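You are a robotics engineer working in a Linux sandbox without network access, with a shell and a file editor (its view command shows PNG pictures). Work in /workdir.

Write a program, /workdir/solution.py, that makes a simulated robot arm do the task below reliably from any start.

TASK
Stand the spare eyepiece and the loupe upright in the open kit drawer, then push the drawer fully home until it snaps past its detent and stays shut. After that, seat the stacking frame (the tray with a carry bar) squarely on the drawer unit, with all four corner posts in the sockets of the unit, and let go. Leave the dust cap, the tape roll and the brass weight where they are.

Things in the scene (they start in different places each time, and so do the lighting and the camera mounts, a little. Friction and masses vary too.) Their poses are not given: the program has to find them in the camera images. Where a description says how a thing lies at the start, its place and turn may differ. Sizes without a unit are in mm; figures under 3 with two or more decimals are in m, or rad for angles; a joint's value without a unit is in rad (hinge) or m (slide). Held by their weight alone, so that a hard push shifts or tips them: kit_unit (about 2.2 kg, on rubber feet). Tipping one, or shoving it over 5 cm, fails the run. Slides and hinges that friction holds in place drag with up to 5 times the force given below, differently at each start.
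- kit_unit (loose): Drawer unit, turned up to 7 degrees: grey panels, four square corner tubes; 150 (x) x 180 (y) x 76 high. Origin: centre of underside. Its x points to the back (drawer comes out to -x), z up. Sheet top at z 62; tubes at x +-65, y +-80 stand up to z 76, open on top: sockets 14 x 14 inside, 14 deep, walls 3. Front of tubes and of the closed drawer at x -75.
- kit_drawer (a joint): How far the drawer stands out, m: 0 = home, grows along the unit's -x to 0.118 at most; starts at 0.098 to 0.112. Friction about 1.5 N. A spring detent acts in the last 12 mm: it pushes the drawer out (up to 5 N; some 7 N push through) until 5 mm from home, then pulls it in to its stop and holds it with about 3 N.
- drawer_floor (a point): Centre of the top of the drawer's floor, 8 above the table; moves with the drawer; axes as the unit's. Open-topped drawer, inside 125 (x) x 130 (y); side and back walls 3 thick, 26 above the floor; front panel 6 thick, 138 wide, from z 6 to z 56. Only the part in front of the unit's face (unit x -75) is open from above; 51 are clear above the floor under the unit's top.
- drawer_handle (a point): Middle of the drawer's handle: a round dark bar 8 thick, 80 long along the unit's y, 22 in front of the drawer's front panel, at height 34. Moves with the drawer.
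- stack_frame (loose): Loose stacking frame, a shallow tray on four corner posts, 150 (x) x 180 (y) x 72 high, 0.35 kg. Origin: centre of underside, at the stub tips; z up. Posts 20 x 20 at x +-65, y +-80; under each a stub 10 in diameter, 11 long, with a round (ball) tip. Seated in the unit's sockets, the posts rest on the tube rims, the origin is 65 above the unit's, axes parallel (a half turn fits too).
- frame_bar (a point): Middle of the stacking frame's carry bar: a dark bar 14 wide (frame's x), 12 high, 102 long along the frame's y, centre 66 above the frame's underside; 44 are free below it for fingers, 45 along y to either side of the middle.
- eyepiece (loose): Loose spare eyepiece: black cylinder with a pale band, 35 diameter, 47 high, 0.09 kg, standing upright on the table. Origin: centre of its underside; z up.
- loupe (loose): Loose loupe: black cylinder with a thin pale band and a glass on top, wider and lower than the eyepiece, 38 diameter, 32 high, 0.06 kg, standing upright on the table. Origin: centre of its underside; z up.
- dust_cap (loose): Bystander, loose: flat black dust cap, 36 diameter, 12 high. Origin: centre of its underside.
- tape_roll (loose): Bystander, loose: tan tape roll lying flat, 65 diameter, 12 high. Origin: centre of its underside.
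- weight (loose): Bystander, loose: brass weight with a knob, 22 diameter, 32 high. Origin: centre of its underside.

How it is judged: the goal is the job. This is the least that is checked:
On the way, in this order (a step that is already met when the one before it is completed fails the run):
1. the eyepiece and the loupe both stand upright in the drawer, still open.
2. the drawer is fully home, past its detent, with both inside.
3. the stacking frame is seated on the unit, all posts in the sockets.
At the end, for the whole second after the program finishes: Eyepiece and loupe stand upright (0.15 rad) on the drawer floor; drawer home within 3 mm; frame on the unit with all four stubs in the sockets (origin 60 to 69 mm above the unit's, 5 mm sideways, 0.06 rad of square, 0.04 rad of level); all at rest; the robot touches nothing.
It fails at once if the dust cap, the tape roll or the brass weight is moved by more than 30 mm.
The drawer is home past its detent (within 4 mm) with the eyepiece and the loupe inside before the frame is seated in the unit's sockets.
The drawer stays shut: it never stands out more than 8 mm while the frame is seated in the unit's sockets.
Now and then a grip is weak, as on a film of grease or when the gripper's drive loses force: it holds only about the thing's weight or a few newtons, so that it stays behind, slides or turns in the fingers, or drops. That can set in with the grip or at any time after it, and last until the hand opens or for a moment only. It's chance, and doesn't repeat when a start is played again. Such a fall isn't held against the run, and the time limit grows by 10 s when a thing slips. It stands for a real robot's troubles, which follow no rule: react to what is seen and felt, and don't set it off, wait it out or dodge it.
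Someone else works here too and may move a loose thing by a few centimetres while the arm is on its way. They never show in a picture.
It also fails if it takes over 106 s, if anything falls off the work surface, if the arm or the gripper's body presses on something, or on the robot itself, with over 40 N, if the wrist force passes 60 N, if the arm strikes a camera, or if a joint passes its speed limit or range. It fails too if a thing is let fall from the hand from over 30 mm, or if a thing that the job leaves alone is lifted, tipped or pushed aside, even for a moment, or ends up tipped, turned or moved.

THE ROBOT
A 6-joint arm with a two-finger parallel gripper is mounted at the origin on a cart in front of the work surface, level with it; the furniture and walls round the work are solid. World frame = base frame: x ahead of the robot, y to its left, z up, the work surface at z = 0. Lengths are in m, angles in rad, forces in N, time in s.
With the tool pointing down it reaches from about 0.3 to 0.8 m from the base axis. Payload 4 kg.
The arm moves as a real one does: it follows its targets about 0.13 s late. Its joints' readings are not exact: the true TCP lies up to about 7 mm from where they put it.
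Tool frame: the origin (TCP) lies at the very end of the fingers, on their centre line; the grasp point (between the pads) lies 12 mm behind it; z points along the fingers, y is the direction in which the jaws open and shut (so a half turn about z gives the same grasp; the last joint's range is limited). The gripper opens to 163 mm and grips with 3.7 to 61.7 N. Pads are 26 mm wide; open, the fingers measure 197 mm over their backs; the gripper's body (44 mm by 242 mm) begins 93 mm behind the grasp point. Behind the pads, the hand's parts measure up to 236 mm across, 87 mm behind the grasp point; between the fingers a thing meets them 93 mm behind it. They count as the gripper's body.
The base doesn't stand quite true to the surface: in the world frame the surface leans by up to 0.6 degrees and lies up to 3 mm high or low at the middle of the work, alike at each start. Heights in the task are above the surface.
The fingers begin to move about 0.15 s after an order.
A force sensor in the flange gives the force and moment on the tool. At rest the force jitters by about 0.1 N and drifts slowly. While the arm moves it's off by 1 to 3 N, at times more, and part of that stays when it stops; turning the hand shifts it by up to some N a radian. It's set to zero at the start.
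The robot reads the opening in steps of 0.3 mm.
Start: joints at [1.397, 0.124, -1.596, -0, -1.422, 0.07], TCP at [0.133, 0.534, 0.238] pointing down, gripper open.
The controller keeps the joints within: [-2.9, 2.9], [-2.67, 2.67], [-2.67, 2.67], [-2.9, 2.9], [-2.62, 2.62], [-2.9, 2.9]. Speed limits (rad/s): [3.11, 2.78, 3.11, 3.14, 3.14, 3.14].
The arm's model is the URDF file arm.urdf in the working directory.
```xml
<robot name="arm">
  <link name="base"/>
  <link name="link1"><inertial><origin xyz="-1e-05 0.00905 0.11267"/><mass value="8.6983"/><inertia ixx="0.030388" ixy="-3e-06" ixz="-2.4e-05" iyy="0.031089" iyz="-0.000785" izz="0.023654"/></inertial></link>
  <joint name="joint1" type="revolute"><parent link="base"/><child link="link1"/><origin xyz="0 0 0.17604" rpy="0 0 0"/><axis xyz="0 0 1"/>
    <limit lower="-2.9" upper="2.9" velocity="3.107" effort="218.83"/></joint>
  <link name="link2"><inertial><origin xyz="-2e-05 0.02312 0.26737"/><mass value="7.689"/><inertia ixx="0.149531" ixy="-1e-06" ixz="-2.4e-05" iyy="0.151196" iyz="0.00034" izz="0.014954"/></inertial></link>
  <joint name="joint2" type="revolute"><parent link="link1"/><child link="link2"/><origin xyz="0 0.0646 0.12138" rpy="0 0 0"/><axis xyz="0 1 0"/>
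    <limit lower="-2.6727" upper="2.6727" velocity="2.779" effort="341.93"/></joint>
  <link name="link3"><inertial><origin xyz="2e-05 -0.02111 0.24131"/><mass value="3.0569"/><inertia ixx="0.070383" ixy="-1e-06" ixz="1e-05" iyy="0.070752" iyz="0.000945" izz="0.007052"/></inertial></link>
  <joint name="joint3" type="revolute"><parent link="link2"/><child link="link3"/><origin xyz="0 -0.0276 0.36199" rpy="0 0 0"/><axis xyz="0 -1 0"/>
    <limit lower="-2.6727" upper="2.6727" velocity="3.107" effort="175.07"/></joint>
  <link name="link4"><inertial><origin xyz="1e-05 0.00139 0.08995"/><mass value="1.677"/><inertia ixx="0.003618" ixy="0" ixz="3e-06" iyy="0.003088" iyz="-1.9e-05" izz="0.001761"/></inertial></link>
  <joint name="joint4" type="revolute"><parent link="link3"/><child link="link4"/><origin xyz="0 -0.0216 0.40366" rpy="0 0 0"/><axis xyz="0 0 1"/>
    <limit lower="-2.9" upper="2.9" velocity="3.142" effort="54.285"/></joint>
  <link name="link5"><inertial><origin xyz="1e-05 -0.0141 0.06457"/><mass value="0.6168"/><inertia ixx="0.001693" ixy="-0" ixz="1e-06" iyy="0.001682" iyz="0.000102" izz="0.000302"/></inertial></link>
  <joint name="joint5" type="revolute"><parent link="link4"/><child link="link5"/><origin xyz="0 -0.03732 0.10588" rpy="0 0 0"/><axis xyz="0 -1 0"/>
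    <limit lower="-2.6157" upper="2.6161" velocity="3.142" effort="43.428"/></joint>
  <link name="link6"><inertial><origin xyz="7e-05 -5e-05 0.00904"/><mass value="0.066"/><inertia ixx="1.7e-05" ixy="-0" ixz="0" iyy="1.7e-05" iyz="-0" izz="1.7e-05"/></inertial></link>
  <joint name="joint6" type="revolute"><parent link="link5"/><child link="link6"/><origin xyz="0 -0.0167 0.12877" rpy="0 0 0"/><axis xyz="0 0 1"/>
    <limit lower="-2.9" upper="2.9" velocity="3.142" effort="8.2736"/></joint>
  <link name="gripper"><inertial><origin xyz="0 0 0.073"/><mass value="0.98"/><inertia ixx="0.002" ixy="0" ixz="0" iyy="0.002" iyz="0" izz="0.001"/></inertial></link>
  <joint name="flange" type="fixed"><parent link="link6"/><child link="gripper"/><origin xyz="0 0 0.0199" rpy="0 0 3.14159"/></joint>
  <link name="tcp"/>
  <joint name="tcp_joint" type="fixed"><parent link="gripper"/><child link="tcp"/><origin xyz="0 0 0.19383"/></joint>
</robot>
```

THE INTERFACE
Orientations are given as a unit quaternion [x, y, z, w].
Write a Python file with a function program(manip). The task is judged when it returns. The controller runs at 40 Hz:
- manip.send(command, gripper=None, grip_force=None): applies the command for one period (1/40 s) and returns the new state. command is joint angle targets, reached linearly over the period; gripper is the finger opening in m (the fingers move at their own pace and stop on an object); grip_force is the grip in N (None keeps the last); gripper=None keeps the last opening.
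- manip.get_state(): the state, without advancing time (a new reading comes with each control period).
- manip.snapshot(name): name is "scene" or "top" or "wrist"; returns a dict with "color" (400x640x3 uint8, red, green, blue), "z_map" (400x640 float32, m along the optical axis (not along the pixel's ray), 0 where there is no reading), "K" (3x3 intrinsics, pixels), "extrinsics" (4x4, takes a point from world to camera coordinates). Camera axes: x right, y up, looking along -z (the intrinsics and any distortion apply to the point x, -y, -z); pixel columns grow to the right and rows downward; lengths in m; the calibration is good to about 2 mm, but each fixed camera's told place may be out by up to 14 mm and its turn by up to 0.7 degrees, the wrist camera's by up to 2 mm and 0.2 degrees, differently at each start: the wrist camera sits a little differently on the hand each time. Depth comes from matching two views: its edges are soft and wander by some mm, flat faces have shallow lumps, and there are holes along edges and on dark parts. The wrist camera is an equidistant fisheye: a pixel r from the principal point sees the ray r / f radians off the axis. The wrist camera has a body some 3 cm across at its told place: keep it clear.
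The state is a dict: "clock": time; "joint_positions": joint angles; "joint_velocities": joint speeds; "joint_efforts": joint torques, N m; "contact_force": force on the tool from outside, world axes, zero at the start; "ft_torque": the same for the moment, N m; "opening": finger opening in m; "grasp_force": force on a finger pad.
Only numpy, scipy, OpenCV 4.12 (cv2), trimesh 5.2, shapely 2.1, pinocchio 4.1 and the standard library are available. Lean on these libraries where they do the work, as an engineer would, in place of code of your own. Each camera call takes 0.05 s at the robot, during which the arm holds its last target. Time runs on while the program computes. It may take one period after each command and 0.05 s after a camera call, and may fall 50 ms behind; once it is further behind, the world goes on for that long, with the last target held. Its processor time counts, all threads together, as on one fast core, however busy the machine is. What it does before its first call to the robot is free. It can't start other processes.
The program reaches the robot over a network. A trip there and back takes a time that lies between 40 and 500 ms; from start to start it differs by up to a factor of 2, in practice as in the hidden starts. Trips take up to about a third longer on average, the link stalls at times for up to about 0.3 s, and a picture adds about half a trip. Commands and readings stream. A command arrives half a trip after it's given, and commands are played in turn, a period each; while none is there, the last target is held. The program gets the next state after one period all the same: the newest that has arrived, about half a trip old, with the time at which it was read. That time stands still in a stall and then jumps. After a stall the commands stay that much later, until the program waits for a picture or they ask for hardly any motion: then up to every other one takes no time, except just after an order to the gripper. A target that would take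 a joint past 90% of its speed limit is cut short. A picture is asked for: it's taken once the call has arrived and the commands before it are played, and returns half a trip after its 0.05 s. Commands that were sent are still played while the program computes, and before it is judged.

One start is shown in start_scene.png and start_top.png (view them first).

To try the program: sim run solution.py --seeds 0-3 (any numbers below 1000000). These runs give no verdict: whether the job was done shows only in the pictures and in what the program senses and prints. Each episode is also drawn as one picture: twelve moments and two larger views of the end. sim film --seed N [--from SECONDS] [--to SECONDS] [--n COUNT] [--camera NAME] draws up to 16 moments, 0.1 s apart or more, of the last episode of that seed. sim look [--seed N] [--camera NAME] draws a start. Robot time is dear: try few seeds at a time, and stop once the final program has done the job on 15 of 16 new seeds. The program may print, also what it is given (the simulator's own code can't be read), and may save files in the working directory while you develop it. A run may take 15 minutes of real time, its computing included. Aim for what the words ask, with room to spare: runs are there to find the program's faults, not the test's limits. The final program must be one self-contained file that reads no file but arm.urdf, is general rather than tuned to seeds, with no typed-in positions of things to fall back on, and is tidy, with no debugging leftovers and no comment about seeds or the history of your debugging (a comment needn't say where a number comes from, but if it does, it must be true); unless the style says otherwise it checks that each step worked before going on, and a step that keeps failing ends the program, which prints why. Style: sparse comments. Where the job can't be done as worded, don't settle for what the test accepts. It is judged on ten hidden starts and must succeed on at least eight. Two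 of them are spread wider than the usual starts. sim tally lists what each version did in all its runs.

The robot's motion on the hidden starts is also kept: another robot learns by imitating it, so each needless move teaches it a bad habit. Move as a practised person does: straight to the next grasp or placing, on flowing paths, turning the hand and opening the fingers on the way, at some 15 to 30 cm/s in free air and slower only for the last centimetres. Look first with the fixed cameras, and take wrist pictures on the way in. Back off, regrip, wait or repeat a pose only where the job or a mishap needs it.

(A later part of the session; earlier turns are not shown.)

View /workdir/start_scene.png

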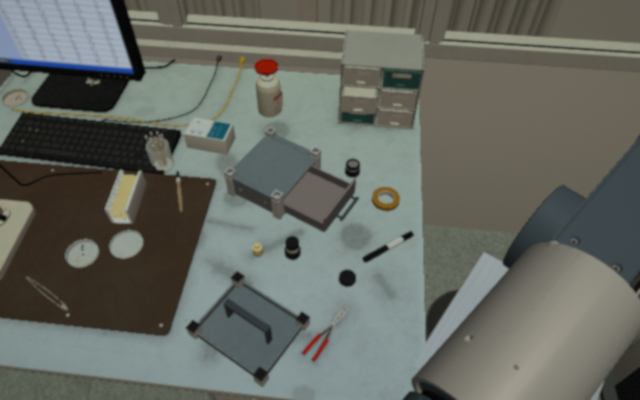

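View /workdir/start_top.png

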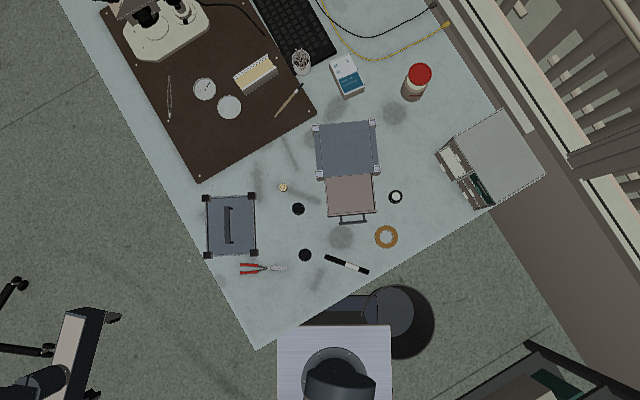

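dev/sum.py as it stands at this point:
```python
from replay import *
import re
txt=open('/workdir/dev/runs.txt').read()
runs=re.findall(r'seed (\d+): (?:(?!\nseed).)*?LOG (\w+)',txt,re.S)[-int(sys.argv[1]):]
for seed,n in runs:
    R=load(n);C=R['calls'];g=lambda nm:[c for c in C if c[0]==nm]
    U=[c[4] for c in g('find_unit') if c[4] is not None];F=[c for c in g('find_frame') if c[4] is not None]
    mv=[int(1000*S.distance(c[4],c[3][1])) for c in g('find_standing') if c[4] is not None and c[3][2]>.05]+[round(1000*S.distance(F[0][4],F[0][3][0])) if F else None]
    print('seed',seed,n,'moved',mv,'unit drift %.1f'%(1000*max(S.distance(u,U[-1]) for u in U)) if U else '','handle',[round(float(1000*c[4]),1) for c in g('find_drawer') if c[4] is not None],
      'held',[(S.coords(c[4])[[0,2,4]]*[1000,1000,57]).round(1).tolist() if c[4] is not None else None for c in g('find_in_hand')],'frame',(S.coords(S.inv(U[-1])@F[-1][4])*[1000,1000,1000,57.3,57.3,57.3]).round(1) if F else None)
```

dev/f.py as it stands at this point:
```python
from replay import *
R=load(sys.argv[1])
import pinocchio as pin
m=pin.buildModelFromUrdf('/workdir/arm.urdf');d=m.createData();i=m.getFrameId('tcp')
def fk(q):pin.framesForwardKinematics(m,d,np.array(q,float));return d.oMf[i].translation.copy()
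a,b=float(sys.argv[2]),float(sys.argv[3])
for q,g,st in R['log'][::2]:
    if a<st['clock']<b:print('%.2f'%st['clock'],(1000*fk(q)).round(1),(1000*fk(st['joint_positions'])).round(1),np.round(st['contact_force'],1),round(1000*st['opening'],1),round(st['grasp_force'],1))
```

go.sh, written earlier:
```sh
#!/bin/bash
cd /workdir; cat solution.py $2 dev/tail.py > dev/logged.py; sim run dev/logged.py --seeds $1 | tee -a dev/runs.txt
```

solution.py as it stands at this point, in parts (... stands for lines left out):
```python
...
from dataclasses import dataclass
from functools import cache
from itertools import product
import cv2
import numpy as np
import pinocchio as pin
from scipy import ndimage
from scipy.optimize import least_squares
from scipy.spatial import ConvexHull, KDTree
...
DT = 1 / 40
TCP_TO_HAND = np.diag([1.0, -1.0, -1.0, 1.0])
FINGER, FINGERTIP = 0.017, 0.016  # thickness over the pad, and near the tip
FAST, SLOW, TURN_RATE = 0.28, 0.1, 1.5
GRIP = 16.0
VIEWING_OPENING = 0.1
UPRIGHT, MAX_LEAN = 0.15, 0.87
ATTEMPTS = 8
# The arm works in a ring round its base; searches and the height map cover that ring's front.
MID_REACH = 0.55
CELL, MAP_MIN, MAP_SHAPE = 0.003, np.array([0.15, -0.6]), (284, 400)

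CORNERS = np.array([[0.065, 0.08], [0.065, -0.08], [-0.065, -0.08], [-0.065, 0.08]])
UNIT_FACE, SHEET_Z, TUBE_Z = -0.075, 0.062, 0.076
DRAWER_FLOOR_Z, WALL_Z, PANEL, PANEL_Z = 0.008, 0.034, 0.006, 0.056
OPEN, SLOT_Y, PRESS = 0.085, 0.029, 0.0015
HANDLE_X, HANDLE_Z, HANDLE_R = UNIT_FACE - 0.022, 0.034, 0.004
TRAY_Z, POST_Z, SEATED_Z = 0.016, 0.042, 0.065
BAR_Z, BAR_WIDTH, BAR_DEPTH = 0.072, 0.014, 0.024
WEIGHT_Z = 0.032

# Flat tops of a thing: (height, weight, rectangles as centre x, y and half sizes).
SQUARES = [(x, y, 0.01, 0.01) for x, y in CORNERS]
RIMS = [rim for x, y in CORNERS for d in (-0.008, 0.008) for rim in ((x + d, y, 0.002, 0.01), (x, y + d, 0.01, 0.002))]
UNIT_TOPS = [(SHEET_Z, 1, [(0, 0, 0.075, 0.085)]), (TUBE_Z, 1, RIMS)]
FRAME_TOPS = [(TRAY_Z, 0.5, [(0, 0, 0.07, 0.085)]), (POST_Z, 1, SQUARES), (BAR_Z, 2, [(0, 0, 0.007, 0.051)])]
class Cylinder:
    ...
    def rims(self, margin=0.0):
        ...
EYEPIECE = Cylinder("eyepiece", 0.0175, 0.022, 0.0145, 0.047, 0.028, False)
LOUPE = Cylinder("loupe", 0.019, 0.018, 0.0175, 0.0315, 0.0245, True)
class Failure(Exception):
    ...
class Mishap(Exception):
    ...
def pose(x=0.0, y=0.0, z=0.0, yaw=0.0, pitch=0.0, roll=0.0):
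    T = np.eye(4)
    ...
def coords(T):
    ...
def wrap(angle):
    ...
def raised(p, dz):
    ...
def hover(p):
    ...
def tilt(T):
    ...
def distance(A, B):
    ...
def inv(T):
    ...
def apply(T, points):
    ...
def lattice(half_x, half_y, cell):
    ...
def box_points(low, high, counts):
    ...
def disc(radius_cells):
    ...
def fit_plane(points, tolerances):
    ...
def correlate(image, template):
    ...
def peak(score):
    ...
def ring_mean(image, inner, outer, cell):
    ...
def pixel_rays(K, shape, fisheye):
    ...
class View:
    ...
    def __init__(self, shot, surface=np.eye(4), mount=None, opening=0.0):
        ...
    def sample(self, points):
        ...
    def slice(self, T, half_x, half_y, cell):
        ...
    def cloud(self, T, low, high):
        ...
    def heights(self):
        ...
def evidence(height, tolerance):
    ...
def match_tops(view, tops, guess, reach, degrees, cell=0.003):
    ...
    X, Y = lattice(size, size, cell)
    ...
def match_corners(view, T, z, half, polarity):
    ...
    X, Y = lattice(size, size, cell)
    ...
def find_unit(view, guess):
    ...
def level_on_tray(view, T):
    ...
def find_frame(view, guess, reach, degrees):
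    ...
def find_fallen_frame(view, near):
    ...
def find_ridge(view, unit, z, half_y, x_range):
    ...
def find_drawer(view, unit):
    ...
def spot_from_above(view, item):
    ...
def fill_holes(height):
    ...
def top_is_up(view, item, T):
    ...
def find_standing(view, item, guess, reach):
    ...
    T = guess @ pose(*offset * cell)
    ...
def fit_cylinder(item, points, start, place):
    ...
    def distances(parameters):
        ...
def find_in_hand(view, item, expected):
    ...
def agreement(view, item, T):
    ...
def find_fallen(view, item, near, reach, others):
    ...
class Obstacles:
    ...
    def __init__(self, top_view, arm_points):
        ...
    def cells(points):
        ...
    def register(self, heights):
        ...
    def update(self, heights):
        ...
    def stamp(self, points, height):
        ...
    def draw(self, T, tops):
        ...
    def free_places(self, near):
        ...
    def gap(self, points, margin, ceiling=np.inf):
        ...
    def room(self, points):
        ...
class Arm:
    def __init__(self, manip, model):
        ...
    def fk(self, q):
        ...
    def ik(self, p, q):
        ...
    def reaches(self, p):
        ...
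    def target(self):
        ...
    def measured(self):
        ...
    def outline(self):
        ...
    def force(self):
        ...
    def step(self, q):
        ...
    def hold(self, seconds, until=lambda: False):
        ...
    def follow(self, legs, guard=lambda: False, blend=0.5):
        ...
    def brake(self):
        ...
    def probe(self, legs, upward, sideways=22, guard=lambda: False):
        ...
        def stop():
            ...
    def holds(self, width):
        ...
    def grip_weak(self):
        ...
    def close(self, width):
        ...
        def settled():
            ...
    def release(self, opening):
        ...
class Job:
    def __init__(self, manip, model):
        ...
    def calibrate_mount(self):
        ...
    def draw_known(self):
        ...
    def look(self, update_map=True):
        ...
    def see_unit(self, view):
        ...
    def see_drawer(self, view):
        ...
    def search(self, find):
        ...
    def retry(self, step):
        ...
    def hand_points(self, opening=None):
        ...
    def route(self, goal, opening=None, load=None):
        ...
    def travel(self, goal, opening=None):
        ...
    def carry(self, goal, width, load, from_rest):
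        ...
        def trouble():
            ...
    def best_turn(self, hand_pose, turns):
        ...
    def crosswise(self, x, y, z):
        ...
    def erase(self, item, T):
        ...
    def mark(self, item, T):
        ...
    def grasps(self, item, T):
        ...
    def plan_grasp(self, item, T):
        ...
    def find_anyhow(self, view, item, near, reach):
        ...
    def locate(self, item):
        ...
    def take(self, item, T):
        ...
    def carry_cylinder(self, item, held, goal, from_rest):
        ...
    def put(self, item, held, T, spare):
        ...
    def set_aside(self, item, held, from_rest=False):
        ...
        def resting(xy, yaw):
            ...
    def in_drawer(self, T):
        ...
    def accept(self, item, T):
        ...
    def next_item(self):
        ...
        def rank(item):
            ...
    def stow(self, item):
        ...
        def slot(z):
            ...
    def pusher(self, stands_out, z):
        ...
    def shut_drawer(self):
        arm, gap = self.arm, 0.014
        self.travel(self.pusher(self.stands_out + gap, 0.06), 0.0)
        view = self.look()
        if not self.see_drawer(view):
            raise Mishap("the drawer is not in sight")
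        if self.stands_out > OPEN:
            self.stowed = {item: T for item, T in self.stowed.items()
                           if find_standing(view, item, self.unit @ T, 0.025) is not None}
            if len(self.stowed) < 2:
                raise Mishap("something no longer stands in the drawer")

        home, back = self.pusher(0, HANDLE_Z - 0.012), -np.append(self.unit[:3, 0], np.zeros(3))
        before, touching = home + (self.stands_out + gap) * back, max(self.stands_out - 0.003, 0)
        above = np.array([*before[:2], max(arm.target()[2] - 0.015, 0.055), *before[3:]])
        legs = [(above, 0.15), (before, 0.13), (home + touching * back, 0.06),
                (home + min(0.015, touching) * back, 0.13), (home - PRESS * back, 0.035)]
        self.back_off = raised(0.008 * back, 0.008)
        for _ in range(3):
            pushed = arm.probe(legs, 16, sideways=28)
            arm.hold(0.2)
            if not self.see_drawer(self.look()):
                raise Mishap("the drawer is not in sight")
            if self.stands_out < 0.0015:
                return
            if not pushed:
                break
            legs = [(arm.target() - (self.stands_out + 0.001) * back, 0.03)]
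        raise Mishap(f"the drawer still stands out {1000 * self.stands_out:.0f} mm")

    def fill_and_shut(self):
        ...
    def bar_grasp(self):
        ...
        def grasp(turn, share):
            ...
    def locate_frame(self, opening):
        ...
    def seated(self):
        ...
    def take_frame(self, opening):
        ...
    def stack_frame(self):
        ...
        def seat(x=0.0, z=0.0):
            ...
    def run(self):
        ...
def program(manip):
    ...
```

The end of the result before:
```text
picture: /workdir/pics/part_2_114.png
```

```bash
cd /workdir && dev/go.sh 114 && python3 dev/sum.py 1 && id=$(grep LOG dev/runs.txt | tail -1 | awk '{print $2}') && python3 dev/rep.py $id | tail -22 && cd dev && python3 f.py $id 19.3 23.5 | awk 'NR%2'; cat replay.py
```

```text
seed 114: ran (31.51 s, 0.53 s of it while the program computed)
  peaks (forces smoothed over 0.04 s; joint_speed as a share of its limit): {'wrist_N': 15.69, 'joint_speed': 0.55}
  printed:
    Done: eyepiece and loupe stowed, drawer 1.5 mm from home, frame seated 66.2 mm up and 0.2 mm off centre.
    LOG 5963924
seed 114 drawn, picture: /workdir/pics/film_63_114.png
1 run
seed 114 5963924 moved [3, 3, 4] unit drift 1.6 handle [106.8, 107.2, 108.9, 1.5] held [[-1.5, -7.8, -0.1], [-0.7, -6.3, 1.1]] frame [ 0.1 -0.1 66.2 -0.   0.  -0.1]
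2 3.5 find_standing loupe [ 0.4751  0.0777  0.      0.     -0.      0.    ]
3 6.9 find_in_hand loupe [-0.0015  0.     -0.0078  0.     -0.0015 -0.    ]
3 6.9 find_unit  [ 0.6585 -0.0835  0.      0.0441 -0.      0.    ]
3 6.9 find_drawer  0.10677639830112458
4 8.5 find_standing loupe [ 0.5319 -0.0587  0.008   1.6149 -0.      0.    ]
5 10.5 find_unit  [ 0.6589 -0.0827  0.      0.0448 -0.      0.    ]
5 10.5 find_standing eyepiece [ 0.5506 -0.2436  0.      0.     -0.      0.    ]
6 13.8 find_in_hand eyepiece [-0.0007  0.     -0.0063  0.      0.0191  0.    ]
6 13.8 find_unit  [ 0.6586 -0.0837  0.      0.0452 -0.      0.    ]
6 13.8 find_drawer  0.10724365401268006
7 15.5 find_standing eyepiece [ 0.5348 -0.1173  0.008   1.616  -0.      0.    ]
8 17.2 find_unit  [ 0.6591 -0.0829  0.      0.0452 -0.      0.    ]
8 17.2 find_drawer  0.10892247843742371
8 17.2 find_standing loupe [ 0.5317 -0.0595  0.008   0.0452 -0.      0.    ]
8 17.2 find_standing eyepiece [ 0.5336 -0.1171  0.008   0.0452 -0.      0.    ]
9 20.1 find_unit  [ 0.6592 -0.083   0.      0.0452 -0.      0.    ]
9 20.1 find_drawer  0.0014539912313222825
10 22.5 find_frame  [ 0.479   0.2413 -0.     -0.4826  0.0025 -0.0034]
11 26.8 find_frame  [ 0.5832 -0.0827  0.0996  0.0433 -0.0043  0.0069]
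11 26.8 find_unit  [ 0.6591 -0.0841  0.      0.0448 -0.      0.    ]
12 29.1 find_frame  [ 0.6592 -0.0843  0.0662  0.0445  0.0006 -0.0009]
path dev when z<.05: max 5.2; overall 5.6
19.34 [542.4 -88.2  24.1] [526.2 -88.9  23.3] [-3.8  1.6 -0.6] 0.3 2.1
19.44 [543.5 -88.1  24.1] [530.6 -88.7  23.3] [-9.9 -0.1  0.8] 0.3 4.6
19.53 [543.7 -88.1  24.1] [533.5 -88.6  23.3] [-8.6  0.1 -0.7] 0.3 4.0
19.61 [543.7 -88.1  24.1] [536.7 -88.5  23.5] [-4.8  1.6 -4.9] 0.3 2.0
19.73 [543.7 -88.1  24.1] [540.9 -88.3  24. ] [-10.   -0.3  -1.7] 0.3 4.6
20.11 [543.7 -88.1  24.1] [541.2 -88.3  23.5] [-10.8  -1.1  -0.1] 0.3 5.1
20.22 [543.3 -88.2  24.5] [541.2 -88.3  23.6] [-11.   -1.2  -0.4] 0.3 5.1
20.32 [541.4 -88.2  26.8] [541.2 -88.3  23.5] [-10.8  -1.2  -0.2] 0.3 5.1
20.42 [538.4 -88.4  32.5] [541.2 -88.3  23.5] [-10.7  -0.9  -0.2] 0.3 5.1
20.52 [536.3 -88.5  41.4] [541.2 -88.3  23.7] [-11.1  -1.   -4.9] 0.3 5.0
20.62 [535.7 -88.5  53.9] [541.3 -88.3  27. ] [-1.9  0.7 -3.5] 0.3 0.9
20.71 [535.3 -86.5  69.5] [540.7 -88.2  33.4] [ 0.   0.9 -1. ] 0.3 0.0
20.82 [533.7 -77.2  84.8] [538.  -88.   46.2] [-0.7  1.3 -0.2] 0.3 0.0
20.93 [530.2 -58.   95. ] [534.7 -87.6  58.4] [-0.6  0.7 -0.7] 0.3 0.0
21.01 [525.6 -32.1  99.6] [533.3 -85.3  70.6] [-0.2 -0.2 -0.7] 0.3 0.0
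21.12 [520.7  -4.7 101.4] [533.5 -72.2  88.5] [ 0.3 -0.6 -1. ] 2.0 0.0
21.19 [515.8  22.8 102.4] [533.7 -59.1  96.9] [ 0.2 -1.5 -0.1] 11.1 0.0
21.32 [510.9  50.4 103.3] [528.7 -27.3 104. ] [-0.3  0.4  0.3] 34.5 0.0
21.43 [505.9  77.9 104.2] [522.4   2.6 105.2] [ 0.2 -0.1 -0.9] 48.2 0.0
21.49 [501.  105.5 105.1] [518.9  21.1 105.6] [-0.7  0.8 -1.4] 49.6 0.0
21.62 [496.1 133.  106. ] [512.3  58.  106.7] [-1.2 -0.1 -0.4] 49.9 0.0
21.71 [491.1 160.6 106.9] [508.2  81.1 107.5] [ 0.3  1.6 -0.1] 49.9 0.0
21.82 [486.2 188.  107.8] [502.  110.8 107.9] [-0.6  1.2 -1.2] 49.9 0.0
21.93 [481.7 213.  108.6] [495.1 140.2 108.5] [-1.  -0.6 -0.5] 49.9 0.0
22.02 [478.7 229.8 109.2] [490.7 165.5 109.8] [-1.2 -0.7 -0.3] 49.9 0.0
22.11 [477.5 236.5 109.4] [486.6 190.4 110.8] [-0.1 -1.4  0.8] 49.9 0.0
22.21 [477.4 237.4 109.4] [482.4 214.  111.4] [0.4 0.5 0.4] 49.9 0.0
22.71 [477.4 237.4 109.3] [477.6 236.6 109.9] [-0.1  0.3  0.2] 49.9 0.0
22.82 [477.5 237.6 107.9] [477.7 236.7 109.7] [0.1 0.2 0.2] 49.9 0.0
22.91 [478.  238.5 102.1] [477.7 236.7 109.6] [-0.2  0.1  0.3] 49.9 0.0
23.02 [478.6 239.8  92.1] [477.6 236.7 109.1] [-0.3 -0.3  0.3] 49.9 0.0
23.11 [479.  240.6  80.9] [478.1 237.4 107.2] [-0.1 -0.2 -0.1] 49.9 0.0
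23.21 [479.1 240.8  70.5] [480.5 239.9 101.5] [ 0.2 -0.5  0.9] 49.9 0.0
23.29 [479.1 240.9  60.6] [480.9 240.9  92.6] [-0.6 -0.6  0.2] 49.9 0.0
23.40 [479.1 241.   51.9] [479.4 240.6  79.1] [-0.5  0.1 -1.2] 49.9 0.0
import sys,pickle,numpy as np,importlib.util,traceback
sys.path.insert(0,'/workdir');import solution as S
np.set_printoptions(precision=4,suppress=True,linewidth=170)
def load(n):return pickle.load(open(f'/workdir/data/run_{n}.pkl','rb'))
class Fake:
    def __init__(s,R):s.R=R;s.k=0;s.st=dict(R['shots'][0][2]);s.n=0
    def get_state(s):return s.st
    def snapshot(s,n):
        if s.k>=len(s.R['shots']):raise SystemExit('out of pictures')
        _,d,st=s.R['shots'][s.k];s.k+=1;s.st=dict(st);return d
    def send(s,q,gripper=None,grip_force=None):
        o=gripper
        if gripper==0 and s.k<len(s.R['shots']):o=s.R['shots'][s.k][2]['opening']
        s.st=dict(s.st,joint_positions=q,opening=o,grasp_force=grip_force,clock=s.st['clock']+.025);return s.st
if __name__=='__main__':
    f=S.Arm.follow
    def g(s,legs,*a,**k):
        print('from',s.target());[print('   ',*l) for l in legs];return f(s,legs,*a,**k)
    S.Arm.follow=g
    S.program(Fake(load(sys.argv[1])))
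```

```bash
cd /workdir && cp solution.py dev/v20.py && python3 - <<'E'
s=open('solution.py').read()
def rep(a,b):
    global s
    assert s.count(a)==1,a
    s=s.replace(a,b)
rep("""OPEN, SLOT_Y, PRESS = 0.085, 0.029, 0.0015
""","""OPEN, SLOT_Y, PRESS = 0.085, 0.029, 0.0015
STOP_FORCE = 8.0  # more than the slide's friction can be
""")
rep("""        self.back_off = raised(0.008 * back, 0.008)
""","""        self.back_off, rest = raised(0.008 * back, 0.008), arm.force()
""")
rep("""            if self.stands_out < 0.0015:
                return
""","""            # Inside the detent only the drawer's stop can push back this hard.
            at_stop = (arm.force() - rest) @ back[:3] > STOP_FORCE
            if self.stands_out < (0.0035 if at_stop else 0.0015):
                return
""")
open('solution.py','w').write(s)
E
diff dev/v20.py solution.py; sim run solution.py --seeds 114; sim run solution.py --seeds 200-204
```

```text
35a36
> STOP_FORCE = 8.0  # more than the slide's friction can be
1129c1130
<         self.back_off = raised(0.008 * back, 0.008)
---
>         self.back_off, rest = raised(0.008 * back, 0.008), arm.force()
1135c1136,1138
<             if self.stands_out < 0.0015:
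---
>             # Inside the detent only the drawer's stop can push back this hard.
>             at_stop = (arm.force() - rest) @ back[:3] > STOP_FORCE
>             if self.stands_out < (0.0035 if at_stop else 0.0015):
seed 114: ran (31.53 s, 0.53 s of it while the program computed)
  peaks (forces smoothed over 0.04 s; joint_speed as a share of its limit): {'wrist_N': 13.02, 'joint_speed': 0.55}
  printed:
    Done: eyepiece and loupe stowed, drawer 1.3 mm from home, frame seated 66.2 mm up and 0.2 mm off centre.
seed 114 drawn, picture: /workdir/pics/film_64_114.png
1 run
seed 200: ran (32.08 s, 0.58 s of it while the program computed)
  peaks (forces smoothed over 0.04 s; joint_speed as a share of its limit): {'wrist_N': 10.39, 'joint_speed': 0.36}
  printed:
    Done: eyepiece and loupe stowed, drawer 0.5 mm from home, frame seated 65.7 mm up and 0.3 mm off centre.
seed 201: ran (33.45 s, 0.52 s of it while the program computed)
  peaks (forces smoothed over 0.04 s; joint_speed as a share of its limit): {'wrist_N': 11.92, 'joint_speed': 0.4}
  printed:
    Done: eyepiece and loupe stowed, drawer -0.7 mm from home, frame seated 65.0 mm up and 0.1 mm off centre.
seed 202: ran (33.38 s, 0.59 s of it while the program computed)
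  peaks (forces smoothed over 0.04 s; joint_speed as a share of its limit): {'wrist_N': 7.98, 'joint_speed': 0.34}
  printed:
    Done: eyepiece and loupe stowed, drawer -0.8 mm from home, frame seated 65.0 mm up and 0.4 mm off centre.
seed 203: ran (31.98 s, 0.58 s of it while the program computed)
  peaks (forces smoothed over 0.04 s; joint_speed as a share of its limit): {'wrist_N': 13.79, 'joint_speed': 0.39}; upsets: ['eyepiece was moved 23 mm at 2.7 s']
  printed:
    Done: eyepiece and loupe stowed, drawer 2.1 mm from home, frame seated 65.6 mm up and 0.5 mm off centre.
seed 204: ran (35.66 s, 0.68 s of it while the program computed)
  peaks (forces smoothed over 0.04 s; joint_speed as a share of its limit): {'wrist_N': 12.09, 'joint_speed': 0.48}
  printed:
    25.8 s: the frame slipped out of the fingers
    Done: eyepiece and loupe stowed, drawer 0.3 mm from home, frame seated 65.8 mm up and 0.1 mm off centre.
seed 200 drawn, picture: /workdir/pics/film_69_200.png
seed 201 drawn, picture: /workdir/pics/film_69_201.png
seed 202 drawn, picture: /workdir/pics/film_69_202.png
seed 203 drawn, picture: /workdir/pics/film_69_203.png
seed 204 drawn, picture: /workdir/pics/film_69_204.png
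5 run
```

```bash
cd /workdir && sim run solution.py --seeds 205-210
```

View /workdir/pics/film_69_203.png

```text
seed 205: ran (34.31 s, 0.59 s of it while the program computed)
  peaks (forces smoothed over 0.04 s; joint_speed as a share of its limit): {'wrist_N': 13.13, 'joint_speed': 0.45}; upsets: ['eyepiece was moved 21 mm at 3.5 s']
  printed:
    Done: eyepiece and loupe stowed, drawer -0.6 mm from home, frame seated 64.7 mm up and 0.2 mm off centre.
seed 206: ran (31.91 s, 0.58 s of it while the program computed)
  peaks (forces smoothed over 0.04 s; joint_speed as a share of its limit): {'wrist_N': 9.06, 'joint_speed': 0.55}; upsets: ['eyepiece was moved 22 mm at 2.6 s']
  printed:
    Done: eyepiece and loupe stowed, drawer -0.5 mm from home, frame seated 65.0 mm up and 0.4 mm off centre.
seed 207: ran (32.37 s, 0.61 s of it while the program computed)
  peaks (forces smoothed over 0.04 s; joint_speed as a share of its limit): {'wrist_N': 11.19, 'joint_speed': 0.41}; upsets: ['eyepiece was moved 16 mm at 2.6 s']
  printed:
    Done: eyepiece and loupe stowed, drawer 0.1 mm from home, frame seated 65.4 mm up and 1.0 mm off centre.
seed 208: ran (32.32 s, 0.48 s of it while the program computed)
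  peaks (forces smoothed over 0.04 s; joint_speed as a share of its limit): {'wrist_N': 13.31, 'joint_speed': 0.56}
  printed:
    Done: eyepiece and loupe stowed, drawer 0.1 mm from home, frame seated 65.3 mm up and 0.6 mm off centre.
seed 209: ran (32.65 s, 0.62 s of it while the program computed)
  peaks (forces smoothed over 0.04 s; joint_speed as a share of its limit): {'wrist_N': 8.94, 'joint_speed': 0.42}
  printed:
    Done: eyepiece and loupe stowed, drawer -0.2 mm from home, frame seated 65.1 mm up and 0.2 mm off centre.
seed 210: ran (33.39 s, 0.56 s of it while the program computed)
  peaks (forces smoothed over 0.04 s; joint_speed as a share of its limit): {'wrist_N': 13.03, 'joint_speed': 0.47}; upsets: ['eyepiece was moved 23 mm at 3.3 s']
  printed:
    Done: eyepiece and loupe stowed, drawer 0.7 mm from home, frame seated 65.9 mm up and 0.5 mm off centre.
seed 205 drawn, picture: /workdir/pics/film_75_205.png
seed 206 drawn, picture: /workdir/pics/film_75_206.png
seed 207 drawn, picture: /workdir/pics/film_75_207.png
seed 208 drawn, picture: /workdir/pics/film_75_208.png
seed 209 drawn, picture: /workdir/pics/film_75_209.png
seed 210 drawn, picture: /workdir/pics/film_75_210.png
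6 run
```

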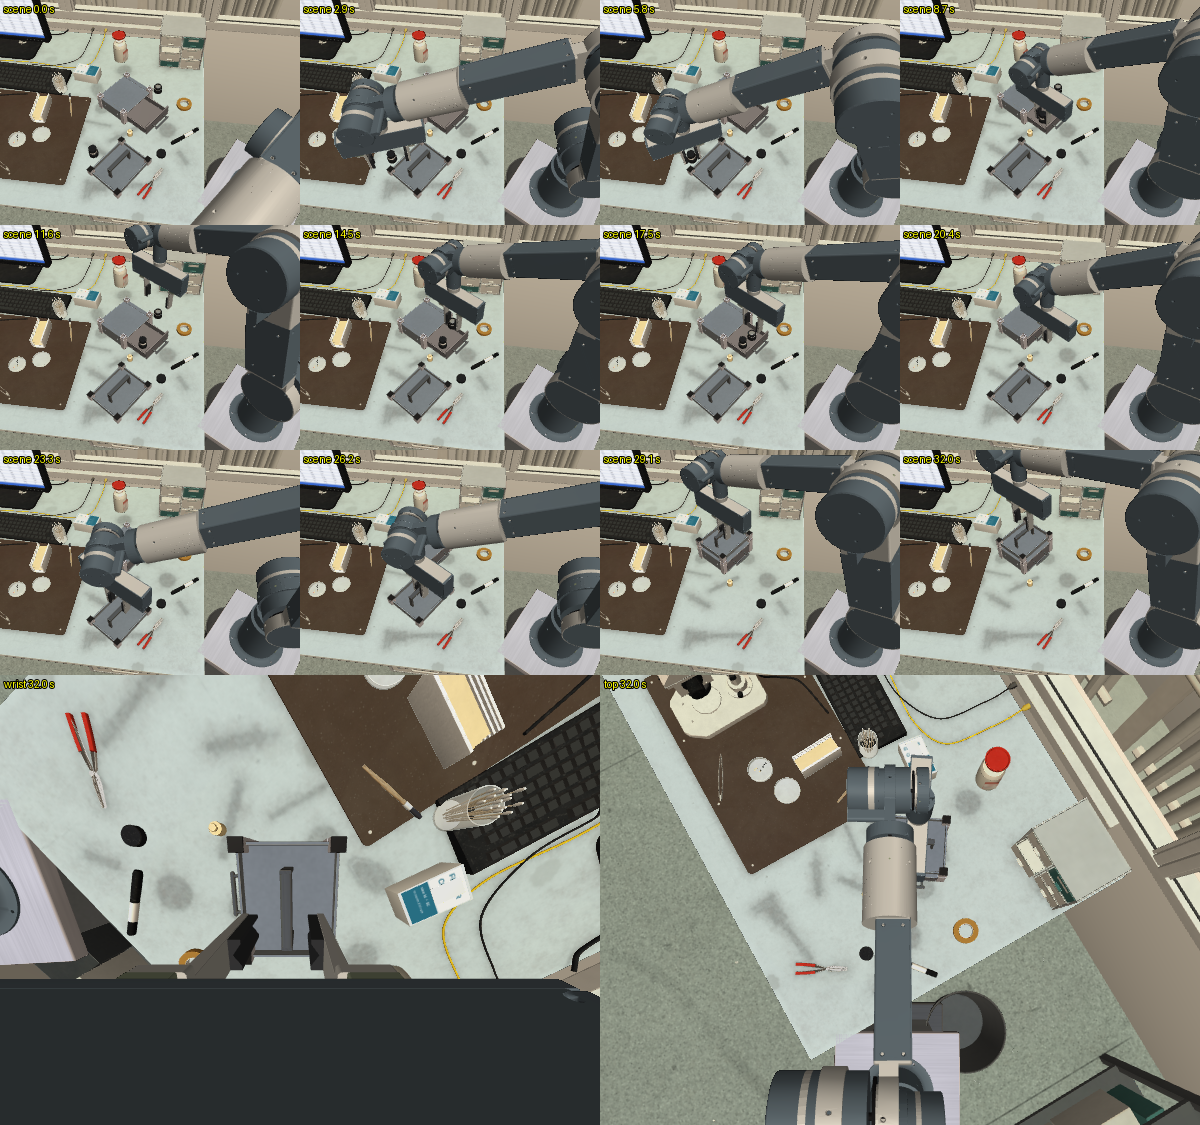

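```bash
cd /workdir && sim run solution.py --seeds 211-215; sim tally | tail -5
```

```text
seed 211: ran (34.23 s, 0.57 s of it while the program computed)
  peaks (forces smoothed over 0.04 s; joint_speed as a share of its limit): {'wrist_N': 11.25, 'joint_speed': 0.54}; upsets: ['eyepiece was moved 22 mm at 3.1 s']
  printed:
    26.0 s: the grip is weak, gripping again
    Done: eyepiece and loupe stowed, drawer -0.0 mm from home, frame seated 65.4 mm up and 0.0 mm off centre.
seed 212: ran (32.46 s, 0.68 s of it while the program computed)
  peaks (forces smoothed over 0.04 s; joint_speed as a share of its limit): {'wrist_N': 14.01, 'joint_speed': 0.49}
  printed:
    Done: eyepiece and loupe stowed, drawer -0.1 mm from home, frame seated 65.5 mm up and 0.6 mm off centre.
seed 213: ran (34.88 s, 0.58 s of it while the program computed)
  peaks (forces smoothed over 0.04 s; joint_speed as a share of its limit): {'wrist_N': 6.77, 'joint_speed': 0.54}
  printed:
    Done: eyepiece and loupe stowed, drawer -0.4 mm from home, frame seated 65.0 mm up and 0.2 mm off centre.
seed 214: ran (33.17 s, 0.52 s of it while the program computed)
  peaks (forces smoothed over 0.04 s; joint_speed as a share of its limit): {'wrist_N': 9.44, 'joint_speed': 0.45}; upsets: ['eyepiece was moved 24 mm at 7.3 s']
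  printed:
    Done: eyepiece and loupe stowed, drawer -0.2 mm from home, frame seated 65.2 mm up and 0.2 mm off centre.
seed 215: ran (4.93 s, 0.33 s of it while the program computed)
  peaks (forces smoothed over 0.04 s; joint_speed as a share of its limit): {'wrist_N': 1.26, 'joint_speed': 0.23}; upsets: ['eyepiece was moved 25 mm at 2.4 s']
  printed:
    Stopped: there is no room to grasp the eyepiece
seed 211 drawn, picture: /workdir/pics/film_80_211.png
seed 212 drawn, picture: /workdir/pics/film_80_212.png
seed 213 drawn, picture: /workdir/pics/film_80_213.png
seed 214 drawn, picture: /workdir/pics/film_80_214.png
seed 215 drawn, picture: /workdir/pics/film_80_215.png
5 run
version 18, dev/logged.py: 3 runs, on seeds 13-15; peak wrist force 11 N, highest fall 0 mm, largest shift of a thing to be left alone 0 mm
version 19, dev/logged.py: 1 runs, on seeds 11; peak wrist force 8 N, highest fall 24 mm, largest shift of a thing to be left alone 0 mm
version 20, solution.py: 16 runs, on seeds 100-115; peak wrist force 26 N, highest fall 0 mm, largest shift of a thing to be left alone 0 mm
version 21, dev/logged.py: 2 runs, on seeds 107,114; peak wrist force 16 N, highest fall 0 mm, largest shift of a thing to be left alone 0 mm
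version 22, solution.py as it stands: 17 runs, on seeds 114,200-215; peak wrist force 14 N, highest fall 0 mm, largest shift of a thing to be left alone 0 mm
```

View /workdir/pics/film_80_215.png

```bash
cd /workdir && dev/go.sh 215 && id=$(grep LOG dev/runs.txt | tail -1 | awk '{print $2}') && python3 dev/rep.py $id | tail -22
```

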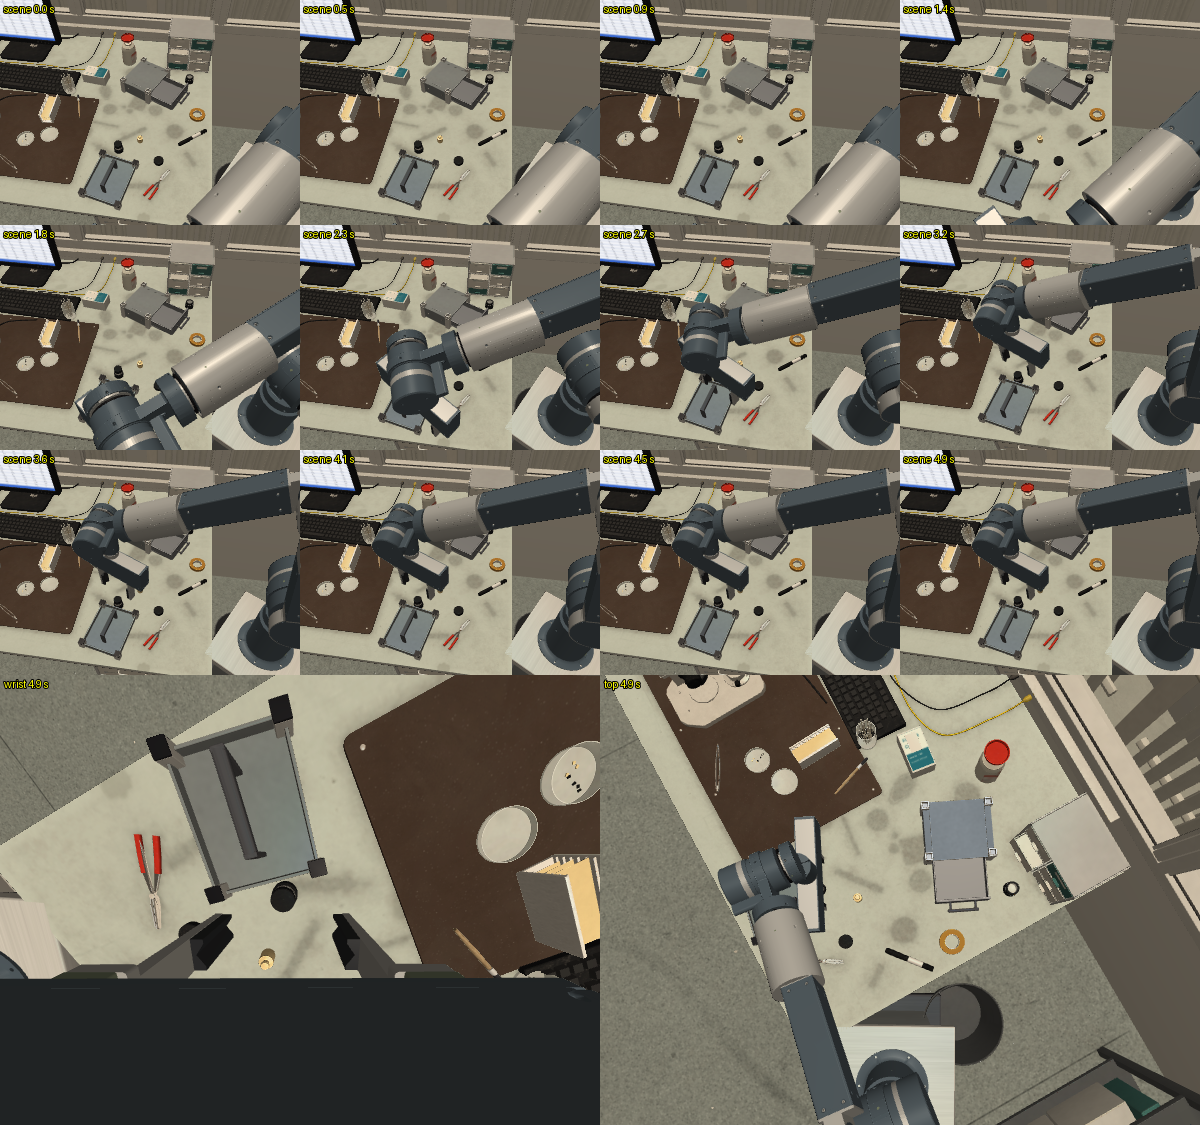

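```text
seed 215: ran (5.02 s, 0.4 s of it while the program computed)
  peaks (forces smoothed over 0.04 s; joint_speed as a share of its limit): {'wrist_N': 1.26, 'joint_speed': 0.23}; upsets: ['eyepiece was moved 25 mm at 2.5 s']
  printed:
    Stopped: there is no room to grasp the eyepiece
    LOG b8de8b4
seed 215 drawn, picture: /workdir/pics/film_81_215.png
1 run
mount [ 0.0686 -0.0174  0.1739]
2 3.5 find_unit  None
2 3.5 find_standing eyepiece [ 0.5032  0.1957  0.      0.     -0.      0.    ]
Traceback (most recent call last):
  File "/workdir/dev/rep.py", line 22, in <module>
    print('path dev when z<.05: max %.1f; overall %.1f'%(dev[P[:,2]<.05].max(),dev.max()))
                                                         ~~~~~~~~~~~~~~~~~~~^^
ValueError: zero-size array to reduction operation maximum which has no identity
```

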